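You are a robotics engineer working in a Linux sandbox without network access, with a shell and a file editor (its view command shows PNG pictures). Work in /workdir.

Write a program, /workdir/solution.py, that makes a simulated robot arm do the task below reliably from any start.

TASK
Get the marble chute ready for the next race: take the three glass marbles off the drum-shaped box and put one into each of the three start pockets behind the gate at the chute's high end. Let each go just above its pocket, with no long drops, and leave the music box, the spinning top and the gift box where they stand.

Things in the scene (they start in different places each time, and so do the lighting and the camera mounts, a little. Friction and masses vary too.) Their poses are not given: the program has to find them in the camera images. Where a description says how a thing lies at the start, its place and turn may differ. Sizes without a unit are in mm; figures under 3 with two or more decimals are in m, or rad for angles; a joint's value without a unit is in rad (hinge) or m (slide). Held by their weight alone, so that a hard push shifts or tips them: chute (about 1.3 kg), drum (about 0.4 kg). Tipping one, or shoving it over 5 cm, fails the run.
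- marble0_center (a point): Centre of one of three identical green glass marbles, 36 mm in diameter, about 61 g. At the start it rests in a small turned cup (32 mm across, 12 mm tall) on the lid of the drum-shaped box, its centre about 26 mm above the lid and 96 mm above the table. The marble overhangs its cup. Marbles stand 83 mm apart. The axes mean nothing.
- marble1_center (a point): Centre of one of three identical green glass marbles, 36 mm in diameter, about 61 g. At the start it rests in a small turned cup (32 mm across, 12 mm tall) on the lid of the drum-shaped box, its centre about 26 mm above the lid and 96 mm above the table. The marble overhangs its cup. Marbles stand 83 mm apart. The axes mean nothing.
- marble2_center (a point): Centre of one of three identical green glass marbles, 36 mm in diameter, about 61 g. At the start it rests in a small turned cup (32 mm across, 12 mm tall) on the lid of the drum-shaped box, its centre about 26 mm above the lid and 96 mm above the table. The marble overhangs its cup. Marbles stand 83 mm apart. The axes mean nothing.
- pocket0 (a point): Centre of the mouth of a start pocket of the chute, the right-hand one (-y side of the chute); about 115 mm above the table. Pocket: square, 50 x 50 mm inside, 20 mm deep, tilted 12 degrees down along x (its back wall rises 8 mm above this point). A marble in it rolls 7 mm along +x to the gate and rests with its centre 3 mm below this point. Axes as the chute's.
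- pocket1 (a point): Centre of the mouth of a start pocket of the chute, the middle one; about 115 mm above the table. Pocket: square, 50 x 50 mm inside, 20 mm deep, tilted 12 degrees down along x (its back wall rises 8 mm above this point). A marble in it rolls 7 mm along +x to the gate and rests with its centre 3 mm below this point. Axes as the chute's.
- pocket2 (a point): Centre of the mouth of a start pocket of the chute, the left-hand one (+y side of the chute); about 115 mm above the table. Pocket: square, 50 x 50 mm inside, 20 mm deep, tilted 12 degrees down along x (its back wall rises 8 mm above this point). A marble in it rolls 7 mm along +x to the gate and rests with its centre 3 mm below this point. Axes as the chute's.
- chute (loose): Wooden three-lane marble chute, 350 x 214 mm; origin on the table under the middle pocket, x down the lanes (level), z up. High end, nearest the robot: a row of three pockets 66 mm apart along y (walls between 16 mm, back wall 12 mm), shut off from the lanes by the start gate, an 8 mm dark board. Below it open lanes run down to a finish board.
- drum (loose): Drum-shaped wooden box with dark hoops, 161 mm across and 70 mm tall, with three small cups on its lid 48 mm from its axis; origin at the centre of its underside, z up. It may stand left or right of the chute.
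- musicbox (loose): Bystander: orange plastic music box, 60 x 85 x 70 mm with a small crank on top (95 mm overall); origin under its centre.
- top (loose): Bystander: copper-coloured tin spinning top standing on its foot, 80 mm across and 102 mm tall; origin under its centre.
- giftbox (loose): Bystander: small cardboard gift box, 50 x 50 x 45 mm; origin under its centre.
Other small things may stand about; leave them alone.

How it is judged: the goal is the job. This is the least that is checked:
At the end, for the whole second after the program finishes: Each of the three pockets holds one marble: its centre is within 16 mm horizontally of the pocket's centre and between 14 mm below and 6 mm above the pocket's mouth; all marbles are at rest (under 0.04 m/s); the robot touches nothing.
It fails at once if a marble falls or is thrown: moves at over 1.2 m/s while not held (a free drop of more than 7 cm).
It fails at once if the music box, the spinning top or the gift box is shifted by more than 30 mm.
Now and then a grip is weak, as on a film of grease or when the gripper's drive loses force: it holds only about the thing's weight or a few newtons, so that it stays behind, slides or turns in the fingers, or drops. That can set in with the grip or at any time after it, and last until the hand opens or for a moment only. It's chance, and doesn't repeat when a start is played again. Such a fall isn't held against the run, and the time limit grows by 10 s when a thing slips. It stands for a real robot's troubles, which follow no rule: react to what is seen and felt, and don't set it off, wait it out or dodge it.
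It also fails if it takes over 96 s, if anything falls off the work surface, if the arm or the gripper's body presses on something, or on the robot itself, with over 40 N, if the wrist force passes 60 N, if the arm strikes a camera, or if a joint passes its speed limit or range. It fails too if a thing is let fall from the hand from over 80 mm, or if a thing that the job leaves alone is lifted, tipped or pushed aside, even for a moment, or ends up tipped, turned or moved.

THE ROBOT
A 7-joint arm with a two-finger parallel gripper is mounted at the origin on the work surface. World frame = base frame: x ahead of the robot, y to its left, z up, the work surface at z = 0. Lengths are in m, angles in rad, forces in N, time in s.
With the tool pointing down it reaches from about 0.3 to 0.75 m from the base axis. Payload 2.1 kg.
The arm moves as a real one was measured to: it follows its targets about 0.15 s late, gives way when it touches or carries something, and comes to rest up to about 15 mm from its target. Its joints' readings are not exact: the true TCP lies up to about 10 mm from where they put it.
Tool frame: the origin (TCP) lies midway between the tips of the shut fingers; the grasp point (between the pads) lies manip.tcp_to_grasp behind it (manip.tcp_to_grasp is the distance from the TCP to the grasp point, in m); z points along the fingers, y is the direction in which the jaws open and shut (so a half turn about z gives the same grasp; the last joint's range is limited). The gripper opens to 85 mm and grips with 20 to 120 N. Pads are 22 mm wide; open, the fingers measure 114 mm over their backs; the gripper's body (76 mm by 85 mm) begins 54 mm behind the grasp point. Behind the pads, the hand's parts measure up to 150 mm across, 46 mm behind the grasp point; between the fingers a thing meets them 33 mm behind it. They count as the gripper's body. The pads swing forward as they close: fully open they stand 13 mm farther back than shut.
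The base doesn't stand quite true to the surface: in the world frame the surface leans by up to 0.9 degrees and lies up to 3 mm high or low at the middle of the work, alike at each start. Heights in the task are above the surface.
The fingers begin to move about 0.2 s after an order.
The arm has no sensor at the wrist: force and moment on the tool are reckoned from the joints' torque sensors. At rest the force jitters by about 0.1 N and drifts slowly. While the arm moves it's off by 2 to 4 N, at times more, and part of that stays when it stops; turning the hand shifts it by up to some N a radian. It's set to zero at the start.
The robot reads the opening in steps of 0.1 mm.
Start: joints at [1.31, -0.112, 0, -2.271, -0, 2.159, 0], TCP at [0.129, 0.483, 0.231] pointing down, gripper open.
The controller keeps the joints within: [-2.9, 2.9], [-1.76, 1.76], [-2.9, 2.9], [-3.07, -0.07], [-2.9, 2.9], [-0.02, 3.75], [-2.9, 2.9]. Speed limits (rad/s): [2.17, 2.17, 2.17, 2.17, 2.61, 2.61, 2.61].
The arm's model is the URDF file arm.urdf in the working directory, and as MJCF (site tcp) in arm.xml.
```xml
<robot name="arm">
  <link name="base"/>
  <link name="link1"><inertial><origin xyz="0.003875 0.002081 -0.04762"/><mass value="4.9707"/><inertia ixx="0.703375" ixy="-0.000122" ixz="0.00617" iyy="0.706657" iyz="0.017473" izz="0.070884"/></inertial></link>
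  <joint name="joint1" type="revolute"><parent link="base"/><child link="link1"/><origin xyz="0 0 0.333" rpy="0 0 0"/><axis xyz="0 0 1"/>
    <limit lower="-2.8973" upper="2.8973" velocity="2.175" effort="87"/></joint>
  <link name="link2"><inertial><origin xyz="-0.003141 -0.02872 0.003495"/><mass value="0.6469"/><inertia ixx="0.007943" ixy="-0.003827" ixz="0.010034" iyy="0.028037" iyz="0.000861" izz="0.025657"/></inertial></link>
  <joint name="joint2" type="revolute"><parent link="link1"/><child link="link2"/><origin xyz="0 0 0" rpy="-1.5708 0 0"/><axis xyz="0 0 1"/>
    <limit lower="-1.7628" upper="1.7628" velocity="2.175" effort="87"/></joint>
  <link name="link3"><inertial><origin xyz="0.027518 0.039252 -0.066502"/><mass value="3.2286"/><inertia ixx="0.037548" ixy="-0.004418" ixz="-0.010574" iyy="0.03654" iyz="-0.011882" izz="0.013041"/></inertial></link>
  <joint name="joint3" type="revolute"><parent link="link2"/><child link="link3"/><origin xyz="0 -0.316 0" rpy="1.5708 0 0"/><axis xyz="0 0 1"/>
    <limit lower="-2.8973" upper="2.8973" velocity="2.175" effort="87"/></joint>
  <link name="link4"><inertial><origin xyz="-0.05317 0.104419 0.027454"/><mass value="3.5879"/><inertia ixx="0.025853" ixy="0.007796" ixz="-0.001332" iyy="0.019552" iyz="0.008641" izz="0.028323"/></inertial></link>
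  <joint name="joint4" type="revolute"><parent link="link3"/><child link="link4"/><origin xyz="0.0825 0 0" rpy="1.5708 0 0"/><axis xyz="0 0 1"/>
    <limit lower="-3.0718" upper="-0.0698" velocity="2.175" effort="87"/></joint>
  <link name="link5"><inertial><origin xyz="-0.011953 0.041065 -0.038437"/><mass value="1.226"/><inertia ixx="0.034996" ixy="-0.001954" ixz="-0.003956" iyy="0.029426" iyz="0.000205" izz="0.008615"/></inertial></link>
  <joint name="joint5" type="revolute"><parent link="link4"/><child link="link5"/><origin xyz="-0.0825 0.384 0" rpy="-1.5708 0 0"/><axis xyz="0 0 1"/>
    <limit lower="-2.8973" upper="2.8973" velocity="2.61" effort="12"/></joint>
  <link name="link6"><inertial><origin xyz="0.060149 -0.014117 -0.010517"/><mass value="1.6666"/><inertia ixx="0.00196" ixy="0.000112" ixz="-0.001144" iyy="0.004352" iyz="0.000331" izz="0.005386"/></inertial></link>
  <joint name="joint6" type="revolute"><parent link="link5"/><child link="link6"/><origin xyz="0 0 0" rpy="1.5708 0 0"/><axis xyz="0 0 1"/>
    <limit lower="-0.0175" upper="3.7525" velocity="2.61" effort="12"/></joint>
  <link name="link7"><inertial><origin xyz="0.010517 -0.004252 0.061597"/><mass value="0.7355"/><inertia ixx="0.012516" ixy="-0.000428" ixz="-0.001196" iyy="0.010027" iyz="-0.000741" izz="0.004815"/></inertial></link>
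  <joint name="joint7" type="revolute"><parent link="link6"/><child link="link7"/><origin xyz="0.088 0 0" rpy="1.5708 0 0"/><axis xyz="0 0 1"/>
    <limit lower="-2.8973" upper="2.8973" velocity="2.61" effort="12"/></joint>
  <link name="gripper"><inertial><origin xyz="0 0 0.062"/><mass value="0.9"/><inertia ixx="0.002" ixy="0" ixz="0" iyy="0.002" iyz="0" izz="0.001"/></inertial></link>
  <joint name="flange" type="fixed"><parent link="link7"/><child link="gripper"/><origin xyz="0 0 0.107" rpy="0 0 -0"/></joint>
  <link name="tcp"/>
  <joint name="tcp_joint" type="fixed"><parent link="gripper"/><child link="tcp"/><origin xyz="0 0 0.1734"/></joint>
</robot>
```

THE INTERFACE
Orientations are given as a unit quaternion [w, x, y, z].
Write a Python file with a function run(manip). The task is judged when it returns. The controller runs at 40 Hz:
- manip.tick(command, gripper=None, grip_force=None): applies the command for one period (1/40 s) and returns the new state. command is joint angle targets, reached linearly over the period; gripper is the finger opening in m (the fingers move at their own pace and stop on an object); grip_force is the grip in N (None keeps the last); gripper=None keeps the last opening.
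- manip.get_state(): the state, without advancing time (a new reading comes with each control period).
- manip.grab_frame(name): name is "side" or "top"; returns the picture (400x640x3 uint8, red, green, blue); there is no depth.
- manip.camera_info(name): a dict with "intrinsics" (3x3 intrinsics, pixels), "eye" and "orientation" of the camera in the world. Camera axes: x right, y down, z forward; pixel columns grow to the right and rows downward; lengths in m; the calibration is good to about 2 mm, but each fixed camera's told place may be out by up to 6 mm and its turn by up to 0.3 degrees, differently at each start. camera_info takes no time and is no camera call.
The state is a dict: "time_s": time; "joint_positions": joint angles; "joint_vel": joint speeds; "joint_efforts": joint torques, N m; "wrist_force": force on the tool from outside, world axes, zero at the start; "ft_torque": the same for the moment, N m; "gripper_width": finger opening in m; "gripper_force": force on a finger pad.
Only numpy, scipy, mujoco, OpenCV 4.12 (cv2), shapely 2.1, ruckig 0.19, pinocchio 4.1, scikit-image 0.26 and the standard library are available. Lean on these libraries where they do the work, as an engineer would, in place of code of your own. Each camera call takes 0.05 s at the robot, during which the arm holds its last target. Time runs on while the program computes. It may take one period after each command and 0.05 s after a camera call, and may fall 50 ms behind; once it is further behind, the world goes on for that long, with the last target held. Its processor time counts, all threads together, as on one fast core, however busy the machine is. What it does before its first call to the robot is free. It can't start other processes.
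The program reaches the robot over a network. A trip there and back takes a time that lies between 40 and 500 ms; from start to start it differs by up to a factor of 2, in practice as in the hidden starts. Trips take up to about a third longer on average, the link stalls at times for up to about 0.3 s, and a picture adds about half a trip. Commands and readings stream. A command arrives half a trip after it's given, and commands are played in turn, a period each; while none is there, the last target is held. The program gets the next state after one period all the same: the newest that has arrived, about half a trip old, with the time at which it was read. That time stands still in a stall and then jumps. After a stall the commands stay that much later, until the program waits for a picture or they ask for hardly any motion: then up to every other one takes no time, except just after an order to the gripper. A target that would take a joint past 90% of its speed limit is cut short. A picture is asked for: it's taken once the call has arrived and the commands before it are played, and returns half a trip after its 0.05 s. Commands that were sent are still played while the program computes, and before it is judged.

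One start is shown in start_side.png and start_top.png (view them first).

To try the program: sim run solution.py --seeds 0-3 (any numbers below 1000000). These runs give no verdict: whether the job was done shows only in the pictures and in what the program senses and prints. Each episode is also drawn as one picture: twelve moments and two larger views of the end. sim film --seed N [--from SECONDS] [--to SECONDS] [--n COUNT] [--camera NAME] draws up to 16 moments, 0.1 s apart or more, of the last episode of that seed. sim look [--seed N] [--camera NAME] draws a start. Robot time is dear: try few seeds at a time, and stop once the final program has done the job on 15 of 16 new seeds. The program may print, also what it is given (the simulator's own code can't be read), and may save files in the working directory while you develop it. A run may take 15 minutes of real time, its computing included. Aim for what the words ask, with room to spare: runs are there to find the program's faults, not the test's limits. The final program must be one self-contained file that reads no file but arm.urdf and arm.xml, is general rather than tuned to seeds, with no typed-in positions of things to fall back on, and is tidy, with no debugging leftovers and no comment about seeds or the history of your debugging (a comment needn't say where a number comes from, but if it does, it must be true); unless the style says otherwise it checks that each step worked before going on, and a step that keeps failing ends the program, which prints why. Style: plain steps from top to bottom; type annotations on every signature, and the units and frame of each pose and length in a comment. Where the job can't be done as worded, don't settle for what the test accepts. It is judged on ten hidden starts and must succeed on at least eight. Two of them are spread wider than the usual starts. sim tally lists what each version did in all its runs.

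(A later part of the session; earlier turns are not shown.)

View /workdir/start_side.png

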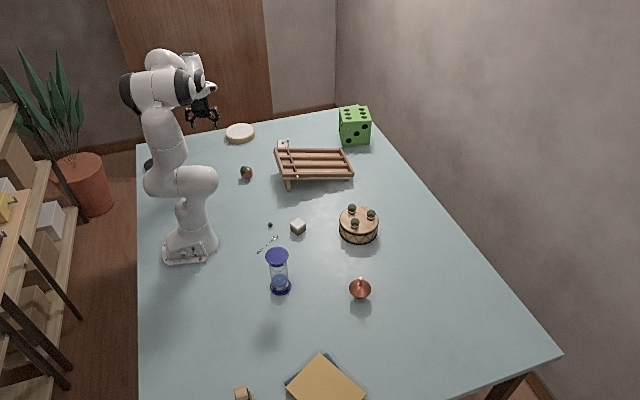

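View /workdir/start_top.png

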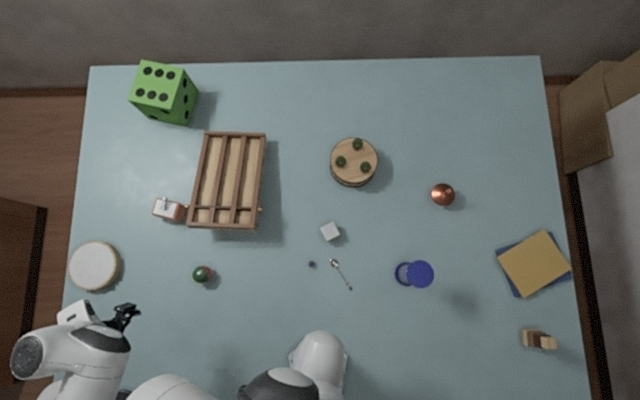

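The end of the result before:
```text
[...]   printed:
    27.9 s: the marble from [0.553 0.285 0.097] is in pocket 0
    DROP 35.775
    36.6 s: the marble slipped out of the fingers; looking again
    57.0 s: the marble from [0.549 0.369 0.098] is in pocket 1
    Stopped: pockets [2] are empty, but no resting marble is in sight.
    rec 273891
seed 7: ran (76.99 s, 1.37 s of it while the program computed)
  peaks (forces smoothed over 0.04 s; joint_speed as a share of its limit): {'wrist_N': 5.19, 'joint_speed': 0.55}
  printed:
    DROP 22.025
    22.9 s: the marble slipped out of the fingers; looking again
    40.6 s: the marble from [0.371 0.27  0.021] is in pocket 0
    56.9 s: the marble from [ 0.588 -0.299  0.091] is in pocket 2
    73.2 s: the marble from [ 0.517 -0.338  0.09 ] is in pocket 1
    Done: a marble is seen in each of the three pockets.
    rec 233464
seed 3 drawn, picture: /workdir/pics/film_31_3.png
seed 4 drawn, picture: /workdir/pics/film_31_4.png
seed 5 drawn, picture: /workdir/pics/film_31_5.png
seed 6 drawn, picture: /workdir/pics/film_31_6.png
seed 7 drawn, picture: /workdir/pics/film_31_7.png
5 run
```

```bash
cd /workdir; sim film --seed 6 --from 35.7 --to 40.2 --n 16 --camera side; sim film --seed 7 --from 30 --to 35 --n 8 --camera side; ls -t pics | head -2
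```

View /workdir/pics/film_31_6.png

```text
picture: /workdir/pics/part_1_6.png
picture: /workdir/pics/part_2_7.png
part_2_7.png
part_1_6.png
```

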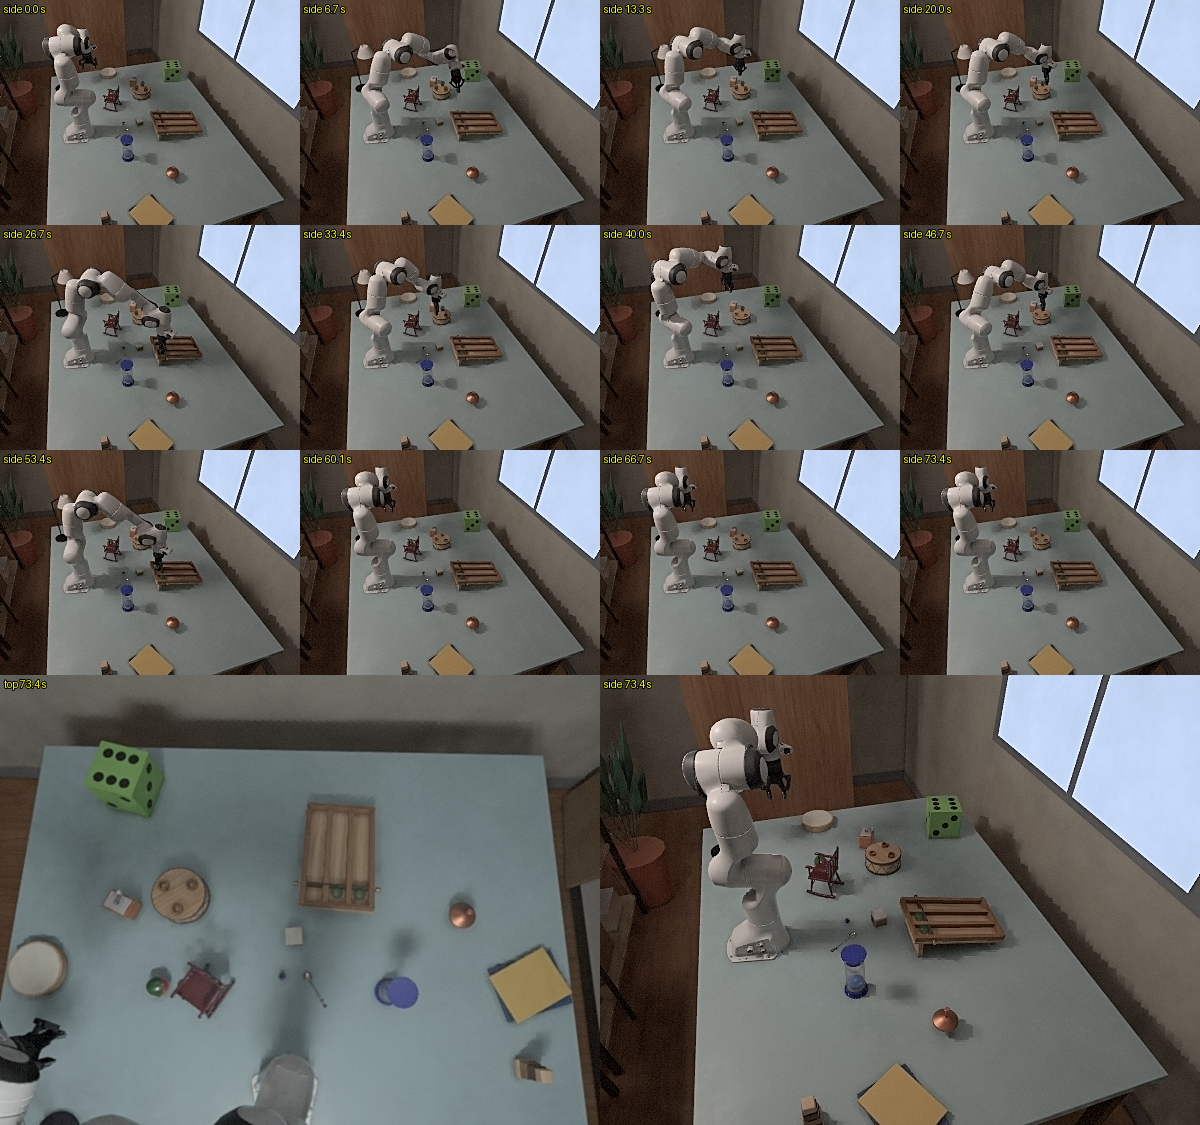

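View /workdir/pics/part_1_6.png

```bash
cd /workdir; python - <<'E'
import pickle,cv2,numpy as np
d=pickle.load(open('data/r_273891.pkl','rb'));r=[]
for n in('top','side'):
    ims=[im.astype(float) for _,m,im in d['pics'] if m==n];a=np.mean(ims[-6:],0);r.append(np.hstack([a*1.5,128+4*(a-ims[0])]))
cv2.imwrite('pics/z.png',cv2.resize(np.vstack(r).clip(0,255).astype(np.uint8),None,fx=1.5,fy=1.5)[:,:,::-1])
E
```

View /workdir/pics/z.png

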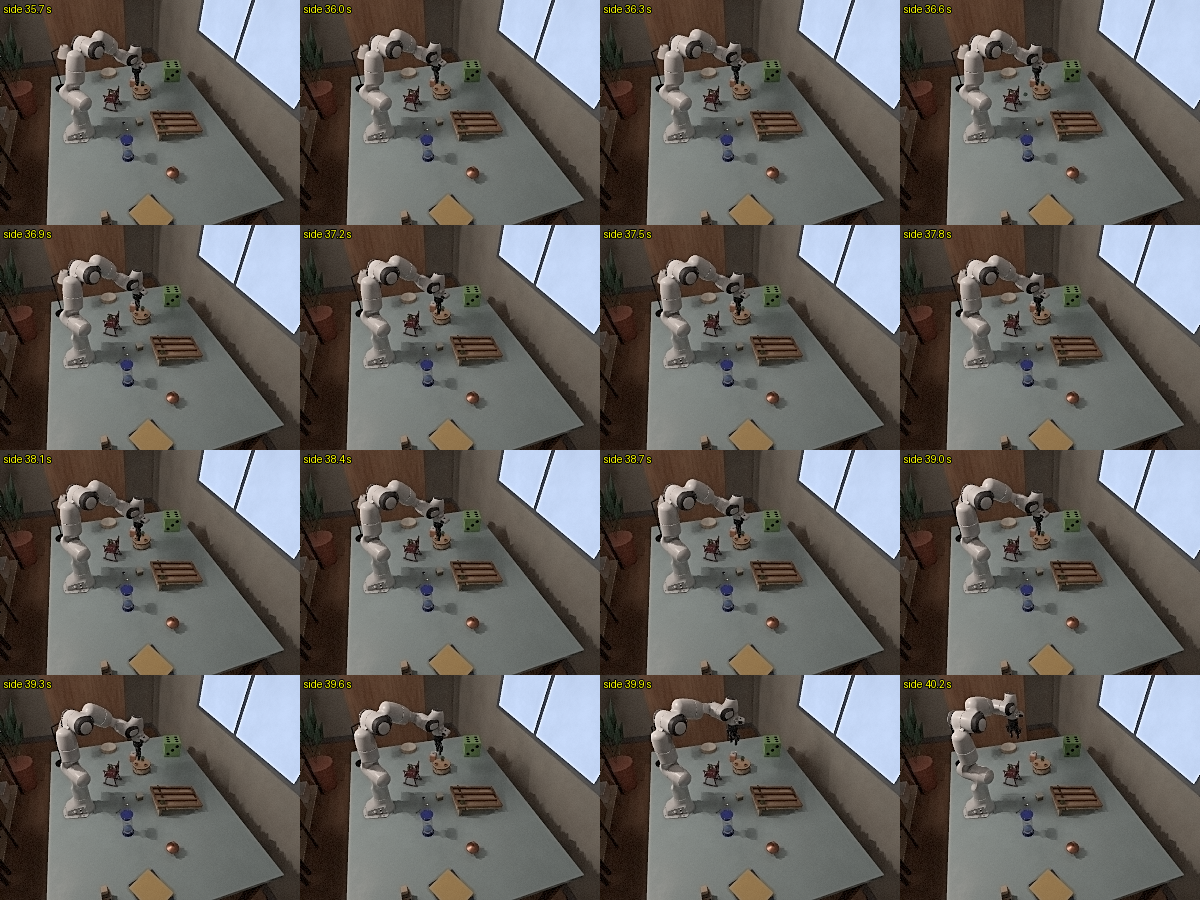

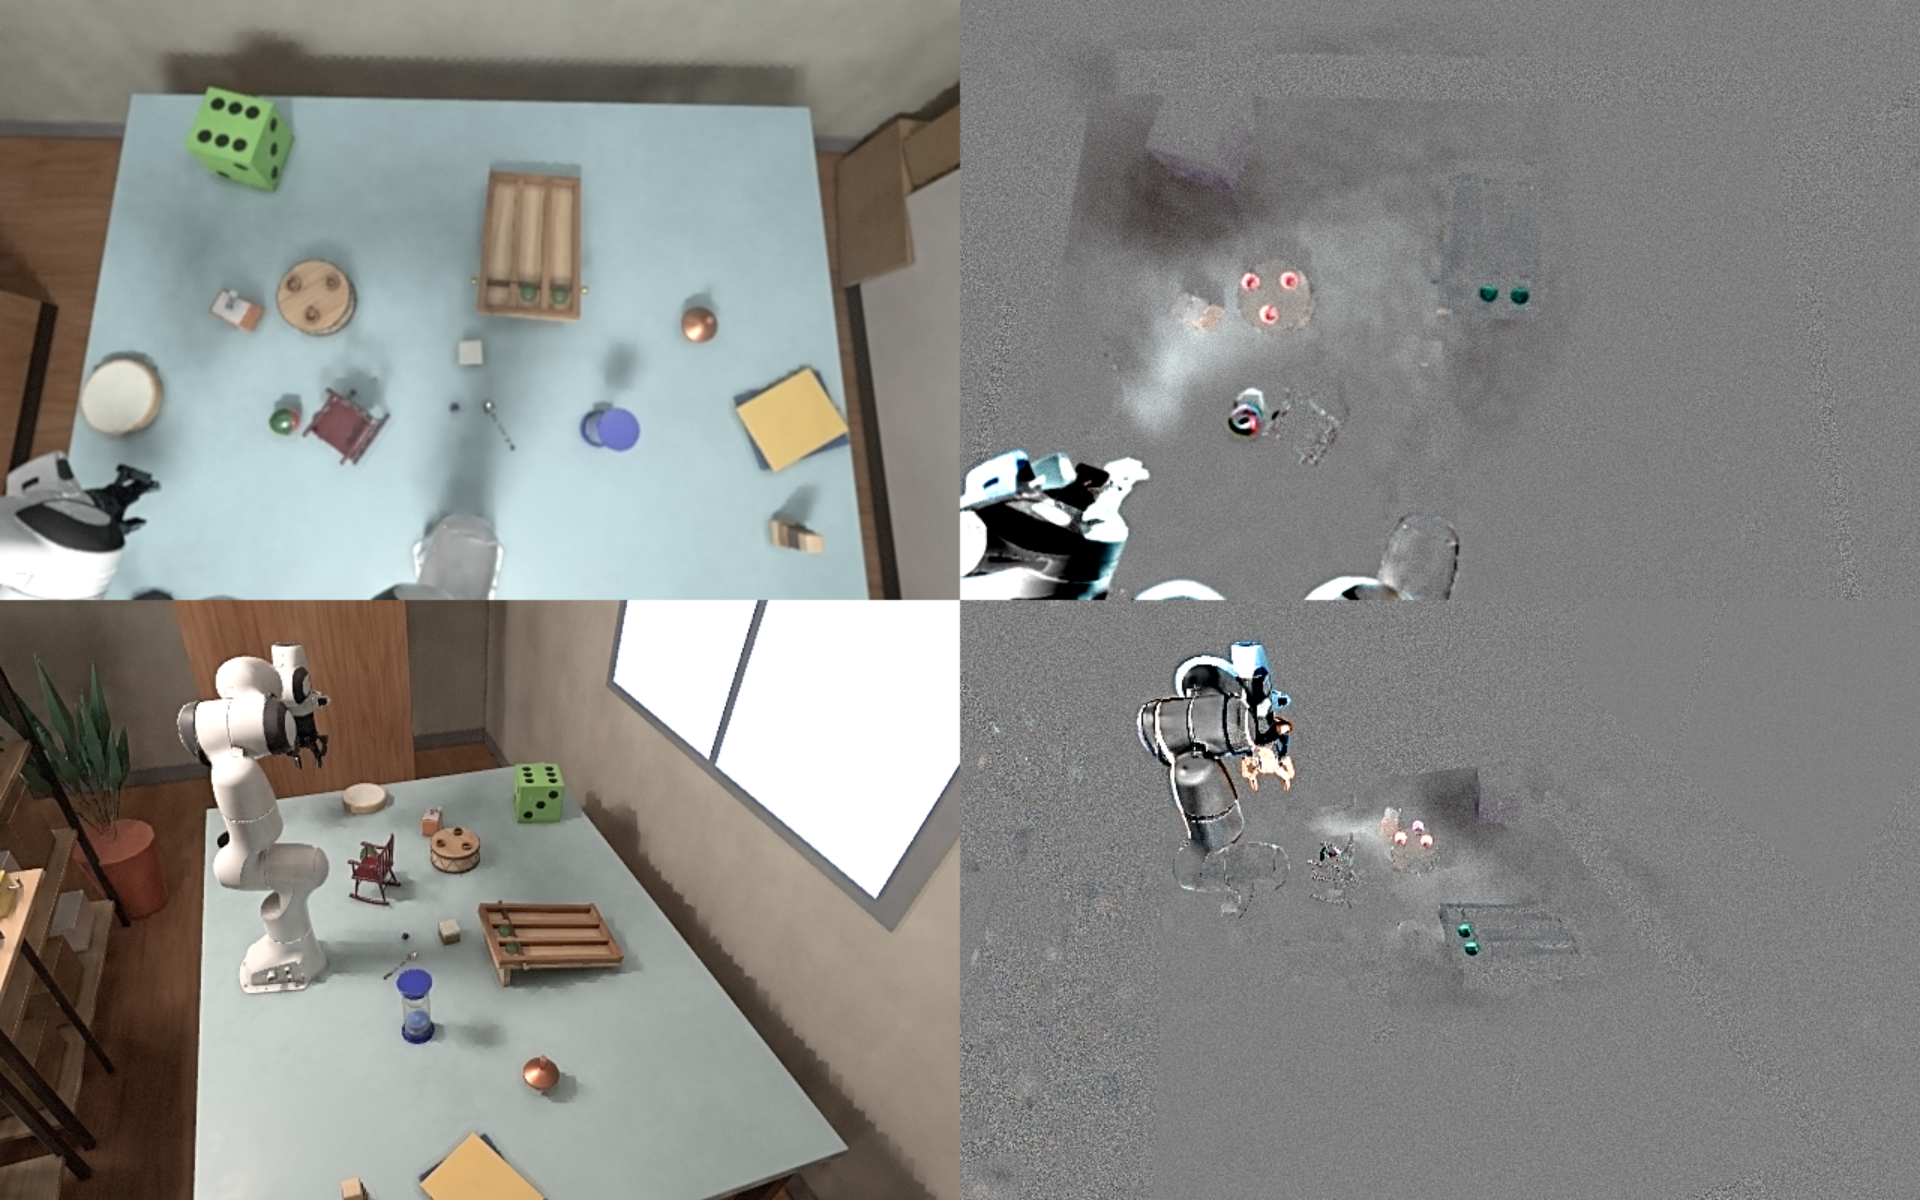

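```bash
cd /workdir; sed -n 1,300p solution.py; awk 'length>120{print FILENAME": "FNR}' solution.py; grep -n "print(" solution.py; wc -l solution.py
```

```bash
cd /workdir; sed -n 300,640p solution.py
```

```text
"""Move three marbles from the drum into the three start pockets of the chute.

Lengths are in m, angles in rad, times in s, forces in N and picture positions in pixels
(column, row). Points and rotations are in the world frame unless a comment names another:
  tool frame: origin at the TCP, z along the fingers, y along the jaws' travel;
  ramp frame: origin at the middle pocket's mouth, x down the sloping lanes, y to the left.
"""
from __future__ import annotations

import itertools
from dataclasses import dataclass
from typing import Any, Callable

import cv2
import mujoco
import numpy as np
from scipy.ndimage import convolve1d, map_coordinates
from scipy.optimize import least_squares, minimize
from scipy.spatial.transform import Rotation, Slerp
from shapely import LineString, contains_xy
from skimage.feature import peak_local_max

Array = np.ndarray
UP = np.array([0.0, 0.0, 1.0])
PERIOD = 1 / 40
BLUR = {"top": 0.4, "side": 0.9}  # pixels of blur that make the cameras' pictures equally soft

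# Sizes of the things (m); heights are above the table.
MARBLE_RADIUS = 0.018
MARBLE_SPACING = 0.083
CUP_MARBLE_HEIGHT = 0.096
DRUM_RADIUS = 0.0805
DRUM_HEIGHT = 0.070
POCKET_HEIGHT = 0.115
POCKET_DEPTH = 0.020
POCKET_Y = (-0.066, 0.0, 0.066)  # ramp frame
RAMP_X = (-0.037, 0.313)  # ramp frame: back and front end
RAMP_HALF_WIDTH = 0.107
RAMP_SLOPE = np.radians(12)

# Handling (m, m/s, N).
GRASP_DEPTH = 0.011  # the marble's centre lies this far behind the TCP
RELEASE_GAP = 0.007  # TCP above the pocket's mouth when the marble is let go
CARRY_HEIGHT = 0.150  # TCP above the table: the marble clears the things on it
TRAVEL_Z = 0.310  # world z of the TCP for long moves with the empty hand
TRAVEL_REACH = 0.680  # distance from the base axis that those moves stay within
APPROACH_OPENING = 0.064
RELEASE_OPENING = 0.048
GRIP_FORCE = 30.0
TRAVEL_SPEED = 0.55
CARRY_SPEED = 0.16
APPROACH_SPEED = 0.12
FORCE_LIMIT = 22.0
MAX_ROUNDS = 6


class Failure(Exception):
    """A step failed for good; the message says why."""


class Setback(Exception):
    """A step failed but can be tried again after a fresh look."""


# ---------------------------------------------------------------- geometry

@dataclass
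class Pose:
    position: Array  # origin in the world frame, m
    rotation: Array  # 3x3, columns are the frame's axes in the world frame

    def to_world(self, points: Any) -> Array:
        return np.asarray(points) @ self.rotation.T + self.position

    def to_local(self, points: Array) -> Array:
        return (points - self.position) @ self.rotation

    def within_reach(self) -> Pose:
        """The same pose, drawn in towards the base axis if it lies beyond TRAVEL_REACH."""
        share = min(1.0, TRAVEL_REACH / np.hypot(*self.position[:2]))
        return Pose(self.position * [share, share, 1.0], self.rotation)

    def shifted(self, offset: Array) -> Pose:
        """The same pose moved by offset (world frame, m)."""
        return Pose(self.position + offset, self.rotation)

    def at_z(self, z: float) -> Pose:
        """The same pose at world height z (m)."""
        return self.shifted(UP * (z - self.position[2]))


@dataclass
class Camera:
    intrinsics: Array  # 3x3, pixels
    pose: Pose  # world frame, m

    def project(self, points: Array) -> Array:
        """Pixels of world points (m)."""
        pixels = self.pose.to_local(points) @ self.intrinsics.T
        return pixels[..., :2] / pixels[..., 2:]

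    def ray(self, pixels: Array) -> Array:
        """Unit lines of sight (world frame) through pixels."""
        rays = np.insert(pixels, 2, 1, axis=-1) @ (self.pose.rotation @ np.linalg.inv(self.intrinsics)).T
        return rays / np.linalg.norm(rays, axis=-1, keepdims=True)

    def at_z(self, pixels: Array, z: float | Array) -> Array:
        """World points (m) at world height z (m) that are seen at pixels."""
        rays = self.ray(pixels)
        return self.pose.position + rays * (z - self.pose.position[2]) / rays[..., 2:]

    def scale(self, point: Array) -> float:
        """Pixels per m at a world point."""
        return self.intrinsics[0, 0] / self.pose.to_local(point)[2]


def tool_rotation(yaw: float, tilt: float = 0.0, heading: float = 0.0) -> Array:
    """Tool pointing down with its x axis at yaw, then its fingers swung by tilt towards heading."""
    swing = Rotation.from_rotvec(tilt * np.array([np.sin(heading), -np.cos(heading), 0.0]))
    return (swing * Rotation.from_euler("ZX", [yaw, np.pi])).as_matrix()


def yaw_of(pose: Pose) -> float:
    return float(np.arctan2(pose.rotation[1, 0], pose.rotation[0, 0]))


# ---------------------------------------------------------------- arm

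class Arm:
    """Kinematics and guarded motion. Poses are those of the TCP in the world frame, m."""

    def __init__(self, manip: Any) -> None:
        self.manip = manip
        self.model = mujoco.MjModel.from_xml_path("arm.xml")
        self.data = mujoco.MjData(self.model)
        self.state = manip.get_state()
        self.command = np.array(self.state["joint_positions"])
        self.joint_offsets = np.zeros(7)  # true minus read joint angles, rad
        self.lag = 0.3  # s from giving a command to reading its first effect
        self.holding = False

    def forward(self, joints: Array) -> Pose:
        self.data.qpos[:] = joints + self.joint_offsets
        mujoco.mj_kinematics(self.model, self.data)
        return Pose(self.data.site_xpos[0].copy(), self.data.site_xmat[0].reshape(3, 3).copy())

    def inverse(self, pose: Pose, seed: Array) -> Array | None:
        """Joint angles near seed that give pose, elbow up; None if there are none."""
        joints, jacobian = seed.copy(), np.zeros((6, 7))
        low, high = self.model.jnt_range.T + np.array([[0.1], [-0.1]])
        for step in range(60):
            now = self.forward(joints)
            error = np.r_[pose.position - now.position, cv2.Rodrigues(pose.rotation @ now.rotation.T)[0].ravel()]
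            if step > 0 and np.abs(error).max() < 1e-4:
                return joints if joints[3] < -0.6 else None
            mujoco.mj_comPos(self.model, self.data)
            mujoco.mj_jacSite(self.model, self.data, jacobian[:3], jacobian[3:], 0)
            free = [0, 1, 3, 4, 5, 6]  # the third joint stays put, which keeps the elbow up
            part = jacobian[:, free]
            change = np.linalg.solve(part.T @ part + 1e-4 * np.eye(6), part.T @ error)
            joints[free] += change * min(1.0, 0.4 / max(np.abs(change).max(), 1e-9))
            joints = np.clip(joints, low, high)
        return None

    def pose(self) -> Pose:
        return self.forward(self.state["joint_positions"])

    def target(self) -> Pose:
        return self.forward(self.command)

    def tick(self, opening: float | None = None, guarded: bool = False) -> None:
        """Send the current command for one period, and watch the grip and the wrist force."""
        self.state = self.manip.tick(self.command, opening, GRIP_FORCE)
        if self.holding and self.state["gripper_width"] < 1.5 * MARBLE_RADIUS:
            self.holding = False
            raise Setback("the marble slipped out of the fingers")
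        if guarded and np.linalg.norm(self.state["wrist_force"]) > FORCE_LIMIT:
            self.command = np.array(self.state["joint_positions"])
            raise Setback("the hand met something")

    def wait(self, seconds: float) -> None:
        for _ in range(round(seconds / PERIOD)):
            self.tick()

    def wait_still(self) -> None:
        """Hold the command until it has been played and the arm is at rest."""
        self.wait(self.lag)
        calm = 0
        for _ in range(round(1.5 / PERIOD)):
            before = self.state["time_s"]
            self.tick()
            if self.state["time_s"] > before:
                calm = calm + 1 if np.abs(self.state["joint_vel"]).max() < 0.015 else 0
            if calm >= 3:
                return

    def move(self, poses: list[Pose], speed: float, straight: bool = True, guarded: bool = True,
             blend: float = 0.5) -> None:
        """Pass through poses at speed (m/s), on straight lines or else evenly in the joints.

        Start, corners and stop are rounded over blend seconds.
        """
        path, times, last = [self.command], [0.0], self.target()
        for goal in poses:
            length = np.linalg.norm(goal.position - last.position)
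            count = int(length / 0.03) + 1 if straight else 1
            turn = Slerp([0, 1], Rotation.from_matrix([last.rotation, goal.rotation]))
            for share in np.arange(1, count + 1) / count:
                position = last.position + share * (goal.position - last.position)
                joints = self.inverse(Pose(position, turn(share).as_matrix()), path[-1])
                if joints is None:
                    raise Failure(f"the arm cannot reach {position.round(3)}")
                joint_time = np.abs(joints - path[-1]).max() / 1.3  # at 1.3 rad/s
                times.append(times[-1] + max(length / count / speed, joint_time, 1e-3))
                path.append(joints)
            last = goal
        clock = np.arange(-blend / 2, times[-1] + blend / 2 + PERIOD, PERIOD)
        samples = np.column_stack([np.interp(clock, times, joint) for joint in np.transpose(path)])
        window = np.hanning(2 * round(blend / PERIOD / 2) + 1)
        for joints in convolve1d(samples, window / window.sum(), axis=0, mode="nearest"):
            self.command = joints
            self.tick(guarded=guarded)

    def rise(self, z: float) -> Pose:
        """The current target, raised to world height z (m) if it is below."""
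        target = self.target()
        return target.at_z(max(z, target.position[2]))

    def settle(self, goal: Pose) -> None:
        """Shift the target until the TCP rests at goal: friction makes the joints stop short."""
        for _ in range(6):
            self.wait_still()
            error = goal.position - self.pose().position
            if np.linalg.norm(error) < 0.002:
                return
            self.move([self.target().shifted(error)], APPROACH_SPEED, blend=0.1)
        self.wait_still()
        miss = np.linalg.norm(goal.position - self.pose().position)
        if miss > 0.005:
            raise Setback(f"the hand stays {miss * 1000:.0f} mm from its goal")

    def set_fingers(self, opening: float) -> float:
        """Order an opening (m), wait for the fingers to stop, and return the opening reached."""
        self.tick(opening)
        self.wait(self.lag + 0.2)
        history = []
        for _ in range(round(2.0 / PERIOD)):
            self.tick()
            if not history or self.state["time_s"] > history[-1][0]:
                history.append((self.state["time_s"], self.state["gripper_width"]))
            if len(history) > 6 and abs(history[-1][1] - history[-7][1]) < 0.0003:
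                break
        return self.state["gripper_width"]

    def picture(self, name: str) -> Array:
        return self.manip.grab_frame(name).astype(np.float32)


# ---------------------------------------------------------------- picture tools

def sample(picture: Array, pixels: Array) -> Array:
    return map_coordinates(picture, np.asarray(pixels).T[::-1], order=1, mode="nearest")


def polish(cost: Callable[[Array], float], start: Array) -> tuple[Array, float]:
    """The pixel near start with the least cost, and that cost."""
    simplex = start + np.array([[0, 0], [0.7, 0], [0, 0.7]])
    result = minimize(cost, start, method="Nelder-Mead",
                      options={"initial_simplex": simplex, "xatol": 0.02, "fatol": 1e-3})
    return result.x, result.fun


def coverage(shapes: list[tuple[int, Array]], size: Array, labels: int, blur: float) -> Array:
    """Paint convex shapes (label, corner pixels) in turn; return each label's share of each pixel."""
    fine = 4
    canvas = np.zeros((size[1] * fine, size[0] * fine), np.uint8)
    for label, corners in shapes:
        corners = np.round(((corners + 0.5) * fine - 0.5) * 16).astype(np.int32)
        cv2.fillConvexPoly(canvas, cv2.convexHull(corners), label, shift=4)
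    shares = [cv2.resize(cv2.compare(canvas, label, cv2.CMP_EQ), tuple(size), interpolation=cv2.INTER_AREA)
              for label in range(labels)]
    return cv2.GaussianBlur(np.dstack(shares).astype(np.float32) / 255, (0, 0), blur)


# ---------------------------------------------------------------- marbles

def marble_score(picture: Array, radius: float) -> Array:
    """How much greener a disc of radius (pixels) is than its surroundings, at each pixel."""
    red, green, blue = cv2.split(cv2.GaussianBlur(picture, (0, 0), 1.0))
    greenness = (green - 0.4 * red - 0.6 * blue) / (green + 10)  # near zero for wood and table
    reach = int(2 * radius) + 1
    distance = np.hypot(*np.mgrid[-reach:reach + 1, -reach:reach + 1]) / radius
    disc, ring = distance < 0.8, (distance > 1.4) & (distance < 2.0)
    return cv2.filter2D(greenness, -1, disc / disc.sum() - ring / ring.sum())


def fit_marble(camera: Camera, picture: Array, guess: Array) -> tuple[Array, float]:
    """Fit a marble's dark outline near guess (world, m): its pixel, and its sharpness up to 1."""
    start = camera.project(guess)
    sight = camera.ray(start)
843:        print(f"{arm.state['time_s']:.1f} s: the marble from {marble.round(3)} is in pocket {pocket}")
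852:        print(f"{arm.state['time_s']:.1f} s: {setback}; measuring again")
861:            print(f"{arm.state['time_s']:.1f} s: {setback}; looking again")
874:        print("Done: a marble is seen in each of the three pockets.")
876:        print(f"Stopped: {failure}.")
876 solution.py
```

```text
    sight = camera.ray(start)
    across = np.cross(sight, [1.0, 0.0, 0.0])
    across /= np.linalg.norm(across)
    angles = np.linspace(0, 2 * np.pi, 40, endpoint=False)
    rim = np.outer(np.cos(angles), across) + np.outer(np.sin(angles), np.cross(sight, across))
    rim = rim[rim[:, 2] > -0.4]  # the underside may be hidden
    step = 0.8 / camera.scale(guess)
    inner = camera.project(guess + rim * (MARBLE_RADIUS - step)) - start
    outer = camera.project(guess + rim * (MARBLE_RADIUS + step)) - start
    red = np.sqrt(picture[..., 0])

    def cost(pixel: Array) -> float:
        return -np.mean(np.tanh((sample(red, outer + pixel) - sample(red, inner + pixel)) / 3))

    pixel, least = polish(cost, start)
    return pixel, -least


def find_marbles_on_drum(cameras: dict[str, Camera], pictures: dict[str, Array]) -> dict[str, Array]:
    """Pixels (3x2) of the triangle of marbles in each camera's picture."""
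    top, side = cameras["top"], cameras["side"]
    score = marble_score(pictures["top"], 5.5)
    peaks = peak_local_max(score, min_distance=4, threshold_abs=0.03, num_peaks=25)[:, ::-1].astype(float)
    points, strength = top.at_z(peaks, CUP_MARBLE_HEIGHT), sample(score, peaks)
    triples = np.array(list(itertools.combinations(range(len(peaks)), 3)), int).reshape(-1, 3)
    sides = np.linalg.norm(points[triples] - points[np.roll(triples, 1, axis=1)], axis=2)
    misfit = np.abs(sides - MARBLE_SPACING).max(axis=1)
    if not (misfit < 0.01).any():
        raise Setback("no triangle of marbles is seen from above")
    best = triples[np.argmax(strength[triples].min(axis=1) - 10 * misfit)]
    top_pixels = np.array([fit_marble(top, pictures["top"], point)[0] for point in points[best]])

    score = marble_score(pictures["side"], 4.3)
    expected = side.project(top.at_z(top_pixels, CUP_MARBLE_HEIGHT))
    shifts = np.array(list(itertools.product(np.arange(-8, 8.1, 0.5), repeat=2)))
    shift = shifts[np.argmax(sum(sample(score, pixel + shifts) for pixel in expected))]
    fits = [fit_marble(side, pictures["side"], point) for point in side.at_z(expected + shift, CUP_MARBLE_HEIGHT)]
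    if min(sharpness for _, sharpness in fits) < 0.25:
        raise Setback("the marbles are not seen from the side")
    return {"top": top_pixels, "side": np.array([pixel for pixel, _ in fits])}


# ---------------------------------------------------------------- hand-eye calibration

# Where the hand is shown to both cameras: the TCP's world x and y (m), the tool's yaw and its tilt.
SHOWING_POSES = [(0.48, 0.28, 1.4, 0.5), (0.60, 0.05, 1.2, 0.75), (0.50, -0.18, 1.0, 0.9)]

# The dark outline of the shut hand, fitted to pictures of it, as prisms mirrored in y. Tool frame, mm:
# label (1 linkage, 2 pad), half thickness along x, corners (y, z).
HAND_PRISMS = [
    (2, 5, [(0, -1), (10, -1), (15, -39), (0, -33)]),
    (1, 7, [(0, -38), (10, -39), (31, -49), (29, -56), (7, -49)]),
    (1, 11, [(22, -51), (27, -45), (60, -86), (53, -93)]),
    (1, 3, [(46, -80), (55, -89), (33, -113), (26, -105)]),
    (1, 15, [(5, -44), (10, -45), (21, -103), (8, -103)]),
    (1, 11, [(0, -77), (23, -81), (39, -111), (0, -111)]),
    (1, 32, [(0, -111), (35, -111), (35, -160), (0, -160)]),
]


@dataclass
class HandView:
    camera: str
    joints: Array  # as read, rad
    pixel: Array  # where the TCP was seen


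def find_hand(camera: Camera, picture: Array, background: Array, tool: Pose, blur: float) -> Array | None:
    """The TCP's pixel, from the dark shape of the shut fingers near tool; None if they are not seen."""
    radius = 0.06 * camera.scale(tool.position)
    size = 2 * int(radius) + 7
    centre = np.round(camera.project(tool.to_world([0, 0, -0.04])))
    shapes = []
    for (label, half, corners), side in itertools.product(HAND_PRISMS, (-1, 1)):
        points = np.array([(x, side * y, z) for y, z in corners for x in (-half, half)]) / 1000
        shapes.append((label, camera.project(tool.to_world(points)) - centre + size // 2))
    inside = np.hypot(*(np.mgrid[:size, :size] - size // 2)) <= radius
    shares = np.repeat(coverage(shapes, np.array([size, size]), 3, 1.0)[inside], 3, axis=0)
    picture, background = (cv2.GaussianBlur(image, (0, 0), blur) for image in (picture, background))

    def cost(shift: Array) -> float:
        """Per cent of the change from the background that a grey hand at this shift leaves unexplained."""
        seen, behind = (cv2.getRectSubPix(image, (size, size), (centre + shift).tolist())[inside].ravel()
                        for image in (picture, background))
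        basis = np.column_stack([shares[:, 0] * behind, shares[:, 1:]]).astype(float)
        weights = np.linalg.solve(basis.T @ basis + 1e-6 * np.eye(3), basis.T @ seen)
        return 100 * np.sum((basis @ weights - seen) ** 2) / np.sum((seen - behind) ** 2)

    shift, misfit = polish(cost, min(np.array(list(itertools.product(range(-10, 11, 2), repeat=2))), key=cost))
    return camera.project(tool.position) + shift if misfit < 10 else None


def show_hand(arm: Arm, cameras: dict[str, Camera], backgrounds: dict[str, Array], pose: Pose,
              names: list[str]) -> list[HandView]:
    """Hold the shut hand at pose and find it in the named cameras."""
    arm.move([pose], TRAVEL_SPEED, straight=False)
    arm.wait(0.4)
    pictures = {name: arm.picture(name) for name in names}
    arm.tick()
    joints = np.array(arm.state["joint_positions"])
    pixels = {name: find_hand(cameras[name], pictures[name], backgrounds[name], arm.forward(joints), BLUR[name])
              for name in names}
    return [HandView(name, joints, pixel) for name, pixel in pixels.items() if pixel is not None]


def table_z(table: Array, point: Array) -> float:
    """World z (m) of the table under point; table is its z at x = 0.5, y = 0 and its two slopes."""
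    return table[0] + table[1] * (point[..., 0] - 0.5) + table[2] * point[..., 1]


def calibrate(arm: Arm, told: dict[str, Camera], views: list[HandView], marks: dict[str, Array],
              heights: Array) -> tuple[dict[str, Camera], Array, Array, Array]:
    """Bundle adjustment of views of the hand and of marks, the pixels of points at heights (m) above the table.

    Returns the cameras, the joint offsets, the table and the marked points (world, m).
    """
    rough = told["top"].at_z(marks["top"], heights[:, None])

    def unpack(unknowns: Array) -> tuple[dict[str, Camera], Array, Array, Array]:
        """The unknowns are counted in standard deviations of the errors to be expected."""
        cameras = {}
        for (name, camera), (place, turn) in zip(told.items(), unknowns[:12].reshape(2, 2, 3)):
            rotation = Rotation.from_rotvec(0.0025 * turn).as_matrix() @ camera.pose.rotation
            cameras[name] = Camera(camera.intrinsics, Pose(camera.pose.position + 0.0035 * place, rotation))
        table = unknowns[19:22] * [0.003, 0.011, 0.011]
        return cameras, 0.008 * unknowns[12:19], table, rough + 0.05 * unknowns[22:].reshape(-1, 3)

    def residuals(unknowns: Array) -> Array:
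        cameras, offsets, table, points = unpack(unknowns)
        pixels = [cameras[view.camera].project(arm.forward(view.joints + offsets).position) - view.pixel
                  for view in views]
        pixels += [(cameras[name].project(points) - marks[name]).ravel() for name in cameras]
        errors = np.concatenate(pixels) / 0.2
        damped = errors / (1 + (errors / 3) ** 2) ** 0.25  # a false match has little pull
        return np.r_[damped, (points[:, 2] - table_z(table, points) - heights) / 0.001, unknowns]

    result = least_squares(residuals, np.zeros(22 + rough.size), method="lm", ftol=1e-4)
    view_errors = np.linalg.norm(result.fun[:2 * len(views)].reshape(-1, 2), axis=1)
    for name in told:
        if sum(view.camera == name and error < 4 for view, error in zip(views, view_errors)) < 2:
            raise Setback(f"the {name} camera gave too few good views of the hand")
    return unpack(result.x)


# ---------------------------------------------------------------- chute

# Boxes in the ramp frame, m: material (0 board, 1 wall, 2 gate), x range, y range, z range.
RAMP_BOXES = [
    (0, (-0.033, -0.015), (-0.100, 0.100), (-0.110, -0.030)),
    (0, RAMP_X, (-RAMP_HALF_WIDTH, RAMP_HALF_WIDTH), (-0.030, -POCKET_DEPTH)),
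    (2, (0.025, 0.033), (-0.091, 0.091), (-POCKET_DEPTH, 0.0)),
    *[(1, RAMP_X, (y - 0.008, y + 0.008), (-POCKET_DEPTH, 0.0)) for y in (-0.099, -0.033, 0.033, 0.099)],
    (1, (RAMP_X[0], -0.025), (-RAMP_HALF_WIDTH, RAMP_HALF_WIDTH), (-POCKET_DEPTH, 0.0)),
    (1, (RAMP_X[1] - 0.012, RAMP_X[1]), (-RAMP_HALF_WIDTH, RAMP_HALF_WIDTH), (-POCKET_DEPTH, 0.008)),
]


def ramp_pose(values: Array) -> Pose:
    """The ramp frame from its world x, y, z (m) and yaw."""
    return Pose(np.array(values[:3]), Rotation.from_euler("ZY", [values[3], RAMP_SLOPE]).as_matrix())


def find_chute_roughly(top: Camera, picture: Array) -> Array:
    """World x, y, z (m) and yaw of the ramp frame, from the wooden rectangle seen from above."""
    cell = 0.006
    x, y = np.mgrid[0.1:1.2:cell, -0.8:0.8:cell]
    pixels = top.project(np.dstack([x, y, np.full_like(x, 0.085)])).astype(np.float32)
    red, green, blue = cv2.split(picture)
    wood = cv2.remap(((red > 1.12 * blue) & (red > green)).astype(np.float32), pixels, None, cv2.INTER_LINEAR)
    dx, dy = np.mgrid[-42:43, -42:43] * cell
    best_match, best = 0.6, None
    for yaw in np.radians(np.arange(-88, 90, 4)):
        along, across = dx * np.cos(yaw) + dy * np.sin(yaw), dy * np.cos(yaw) - dx * np.sin(yaw)
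        outside = np.maximum(np.abs(along) - np.ptp(RAMP_X) / 2, np.abs(across) - RAMP_HALF_WIDTH)
        body, rim = outside < 0, (outside > 0.005) & (outside < 0.035)
        match = cv2.filter2D(wood, -1, body / body.sum() - rim / rim.sum(), borderType=cv2.BORDER_CONSTANT)
        at = np.unravel_index(match.argmax(), match.shape)
        if match[at] > best_match:
            back = np.mean(RAMP_X) * np.cos(RAMP_SLOPE) - 0.005
            best_match = match[at]
            best = np.array([x[at] - back * np.cos(yaw), y[at] - back * np.sin(yaw), POCKET_HEIGHT, yaw])
    if best is None:
        raise Setback("the chute is not seen from above")
    return best


def ramp_faces(camera: Camera, ramp: Pose) -> list[tuple[int, Array]]:
    """The faces that the camera sees (label by material and direction, corner pixels), hidden ones first."""
    eye, faces = ramp.to_local(camera.pose.position), []
    for material, *ranges in RAMP_BOXES:
        corners = np.array(list(itertools.product(*ranges)))
        pixels = camera.project(ramp.to_world(corners))
        for axis, (low, high) in enumerate(ranges):
            if low <= eye[axis] <= high:
                continue
            level = low if eye[axis] < low else high
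            outer = level == RAMP_X[0] or (axis == 1 and abs(level) > 0.1)
            layer = 0 if material == 0 else 3 if axis == 2 else 2 if outer else 1
            faces.append((layer, 1 + 3 * material + axis, pixels[corners[:, axis] == level]))
    return [face[1:] for face in sorted(faces, key=lambda face: face[0])]


def ramp_misfit(camera: Camera, picture: Array, near: Pose, blur: float) -> Callable[[Pose], Array]:
    """A function that gives the colour errors of the chute's high end drawn at a pose close to near."""
    box = list(itertools.product((-0.06, 0.2), (-0.13, 0.13), (-0.03, 0.0)))  # ramp frame, m
    outline = camera.project(near.to_world(box)).astype(np.int32)
    first = np.maximum(outline.min(axis=0), 0)
    last = np.minimum(outline.max(axis=0), picture.shape[1::-1])
    inside = cv2.fillConvexPoly(np.zeros((last - first)[::-1], np.uint8), cv2.convexHull(outline - first), 1) > 0
    red, green, blue = np.log(picture[first[1]:last[1], first[0]:last[0]][inside] + 5).T
    colours = np.column_stack([0.35 * green, red - green, green - blue])  # hue counts most: shadows keep it

    def misfit(ramp: Pose) -> Array:
        faces = [(label, pixels - first) for label, pixels in ramp_faces(camera, ramp)]
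        shares = coverage(faces, last - first, 10, blur)[inside].astype(float)
        paints = np.linalg.solve(shares.T @ shares + 1e-3 * np.eye(10), shares.T @ colours)
        return (shares @ paints - colours).ravel() / colours.std(axis=0).mean() / np.sqrt(colours.size)

    return misfit


def fit_chute(cameras: dict[str, Camera], pictures: dict[str, Array], rough: Array, table: Array) -> Pose:
    """The ramp frame that makes the drawn chute match both pictures."""
    values = rough + np.r_[UP * table_z(table, rough), 0.0]
    for names, blur, steps in ((["top"], 2.0, [0.002, 0.002, 0.0, 0.015]),
                               (["top", "side"], 0.9, [0.001, 0.001, 0.001, 0.008])):
        misfits = [ramp_misfit(cameras[name], pictures[name], ramp_pose(values), blur) for name in names]

        def errors(trial: Array) -> Array:
            return np.concatenate([misfit(ramp_pose(trial)) for misfit in misfits])

        for _ in range(10):
            slopes = np.column_stack([(errors(values + step) - errors(values - step)) / 2 for step in np.diag(steps)])
            change = np.linalg.lstsq(slopes, -errors(values), rcond=1e-6)[0]
            values = values + 1.3 * change * steps
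            if np.abs(change).max() < 0.1:
                break
    height_error = values[2] - table_z(table, values) - POCKET_HEIGHT
    unexplained = np.sum(errors(values) ** 2) / 2
    if abs(height_error) > 0.015 or unexplained > 0.6:
        raise Setback("the two cameras disagree on where the chute is")
    return ramp_pose(values)


# ---------------------------------------------------------------- the scene

@dataclass
class Scene:
    cameras: dict[str, Camera]
    backgrounds: dict[str, Array]  # the pictures at the start
    table: Array  # see table_z
    cups: Array  # 3x3, centres of marbles resting in the cups, world, m
    ramp: Pose  # the ramp frame, world, m
    clutter: Array  # points that may lie in other things on the table, world, m

    def seat(self, pocket: int) -> Array:
        """Centre (world, m) of a marble at rest in a pocket."""
        return self.ramp.to_world([0.007, POCKET_Y[pocket], MARBLE_RADIUS - POCKET_DEPTH])


def darkening(scene: Scene, name: str, picture: Array, centre: Array) -> float:
    """By what share the red of a marble-sized spot at centre (world, m) has dropped since the start."""
    camera = scene.cameras[name]
    spot = np.mgrid[-1:2, -1:2].reshape(2, -1).T * 0.35 * MARBLE_RADIUS * camera.scale(centre)
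    pixels = camera.project(centre) + spot
    return 1 - sample(picture[..., 0], pixels).mean() / sample(scene.backgrounds[name][..., 0], pixels).mean()


def pocket_is_filled(scene: Scene, name: str, picture: Array, pocket: int) -> bool:
    """Whether the named camera shows a new green spot where a marble rests in the pocket."""
    camera, seat = scene.cameras[name], scene.seat(pocket)
    radius = MARBLE_RADIUS * camera.scale(seat)
    gain = marble_score(picture, radius) - marble_score(scene.backgrounds[name], radius)
    places = seat + np.outer(np.linspace(-0.008, 0.008, 5), scene.ramp.rotation[:, 1])
    return sample(gain, camera.project(places)).max() > 0.03


def resting_place(scene: Scene, camera: Camera, pixel: Array) -> Array:
    """Centre (world, m) of a marble seen at pixel, given that it rests in a cup or on lid, chute or table."""
    for cup in scene.cups:
        if np.linalg.norm(camera.at_z(pixel, cup[2]) - cup) < 0.010:
            return camera.at_z(pixel, cup[2])
    drum = scene.cups.mean(axis=0)
    on_lid = camera.at_z(pixel, drum[2] - CUP_MARBLE_HEIGHT + DRUM_HEIGHT + MARBLE_RADIUS)
    if np.linalg.norm((on_lid - drum)[:2]) < DRUM_RADIUS:
        return on_lid
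    ramp_camera = Camera(camera.intrinsics, Pose(scene.ramp.to_local(camera.pose.position),
                                                 scene.ramp.rotation.T @ camera.pose.rotation))
    on_ramp = ramp_camera.at_z(pixel, MARBLE_RADIUS - POCKET_DEPTH)
    if RAMP_X[0] < on_ramp[0] < RAMP_X[1] and abs(on_ramp[1]) < RAMP_HALF_WIDTH - 0.01:
        return scene.ramp.to_world(on_ramp)
    return camera.at_z(pixel, table_z(scene.table, camera.at_z(pixel, MARBLE_RADIUS)) + MARBLE_RADIUS)


def find_loose_marbles(scene: Scene, name: str, picture: Array) -> list[Array]:
    """Centres (world, m) of the marbles outside the pockets: green discs in a cup, or new since the start."""
    camera = scene.cameras[name]
    score = marble_score(picture, MARBLE_RADIUS * camera.scale(scene.cups[0]))
    found = []
    for peak in peak_local_max(score, min_distance=4, threshold_abs=0.025, num_peaks=40)[:, ::-1].astype(float):
        pixel, sharpness = fit_marble(camera, picture, resting_place(scene, camera, peak))
        centre = resting_place(scene, camera, pixel)
        in_cup = np.linalg.norm(scene.cups - centre, axis=1).min() < 0.010
        taken = [scene.seat(pocket) for pocket in range(3)] + found
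        if (sharpness > 0.25 and (in_cup or darkening(scene, name, picture, centre) > 0.35)
                and np.linalg.norm(taken - centre, axis=1).min() > 0.02):
            found.append(centre)
    return found


# ---------------------------------------------------------------- obstacles and grasp choice

AMPLE_ROOM = 0.012  # m; a wider gap around the hand is no better

# The open hand as boxes in the tool frame, mirrored in y, m: centre and half sizes.
HAND_BOXES = np.array([
    [(0, APPROACH_OPENING / 2 + 0.007, -0.025), (0.011, 0.007, 0.019)],  # finger
    [(0, 0.045, -0.055), (0.014, 0.018, 0.012)],  # knuckle
    [(0, 0, -0.090), (0.020, 0.075, 0.030)],  # linkage
    [(0, 0, -0.125), (0.038, 0.043, 0.052)],  # body
    [(0, 0, -0.280), (0.085, 0.085, 0.110)],  # wrist
])


def drum_points(cups: Array) -> Array:
    """Points (world, m) on the drum's wall and on its cups."""
    base = cups.mean(axis=0) - UP * CUP_MARBLE_HEIGHT
    circle = np.array([(np.cos(angle), np.sin(angle), 0) for angle in np.arange(0, 2 * np.pi, 0.1)])
    wall = [base + DRUM_RADIUS * circle + UP * height for height in np.linspace(0, DRUM_HEIGHT, 8)]
    return np.vstack(wall + [cup + 0.016 * circle[::5] - UP * 0.016 for cup in cups])


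def chute_points(ramp: Pose) -> Array:
    """Points (world, m) throughout the chute."""
    points = []
    for _, *ranges in RAMP_BOXES:
        axes = [np.linspace(low, high, int((high - low) / 0.01) + 2) for low, high in ranges]
        points += itertools.product(*axes)
    return ramp.to_world(points)
```

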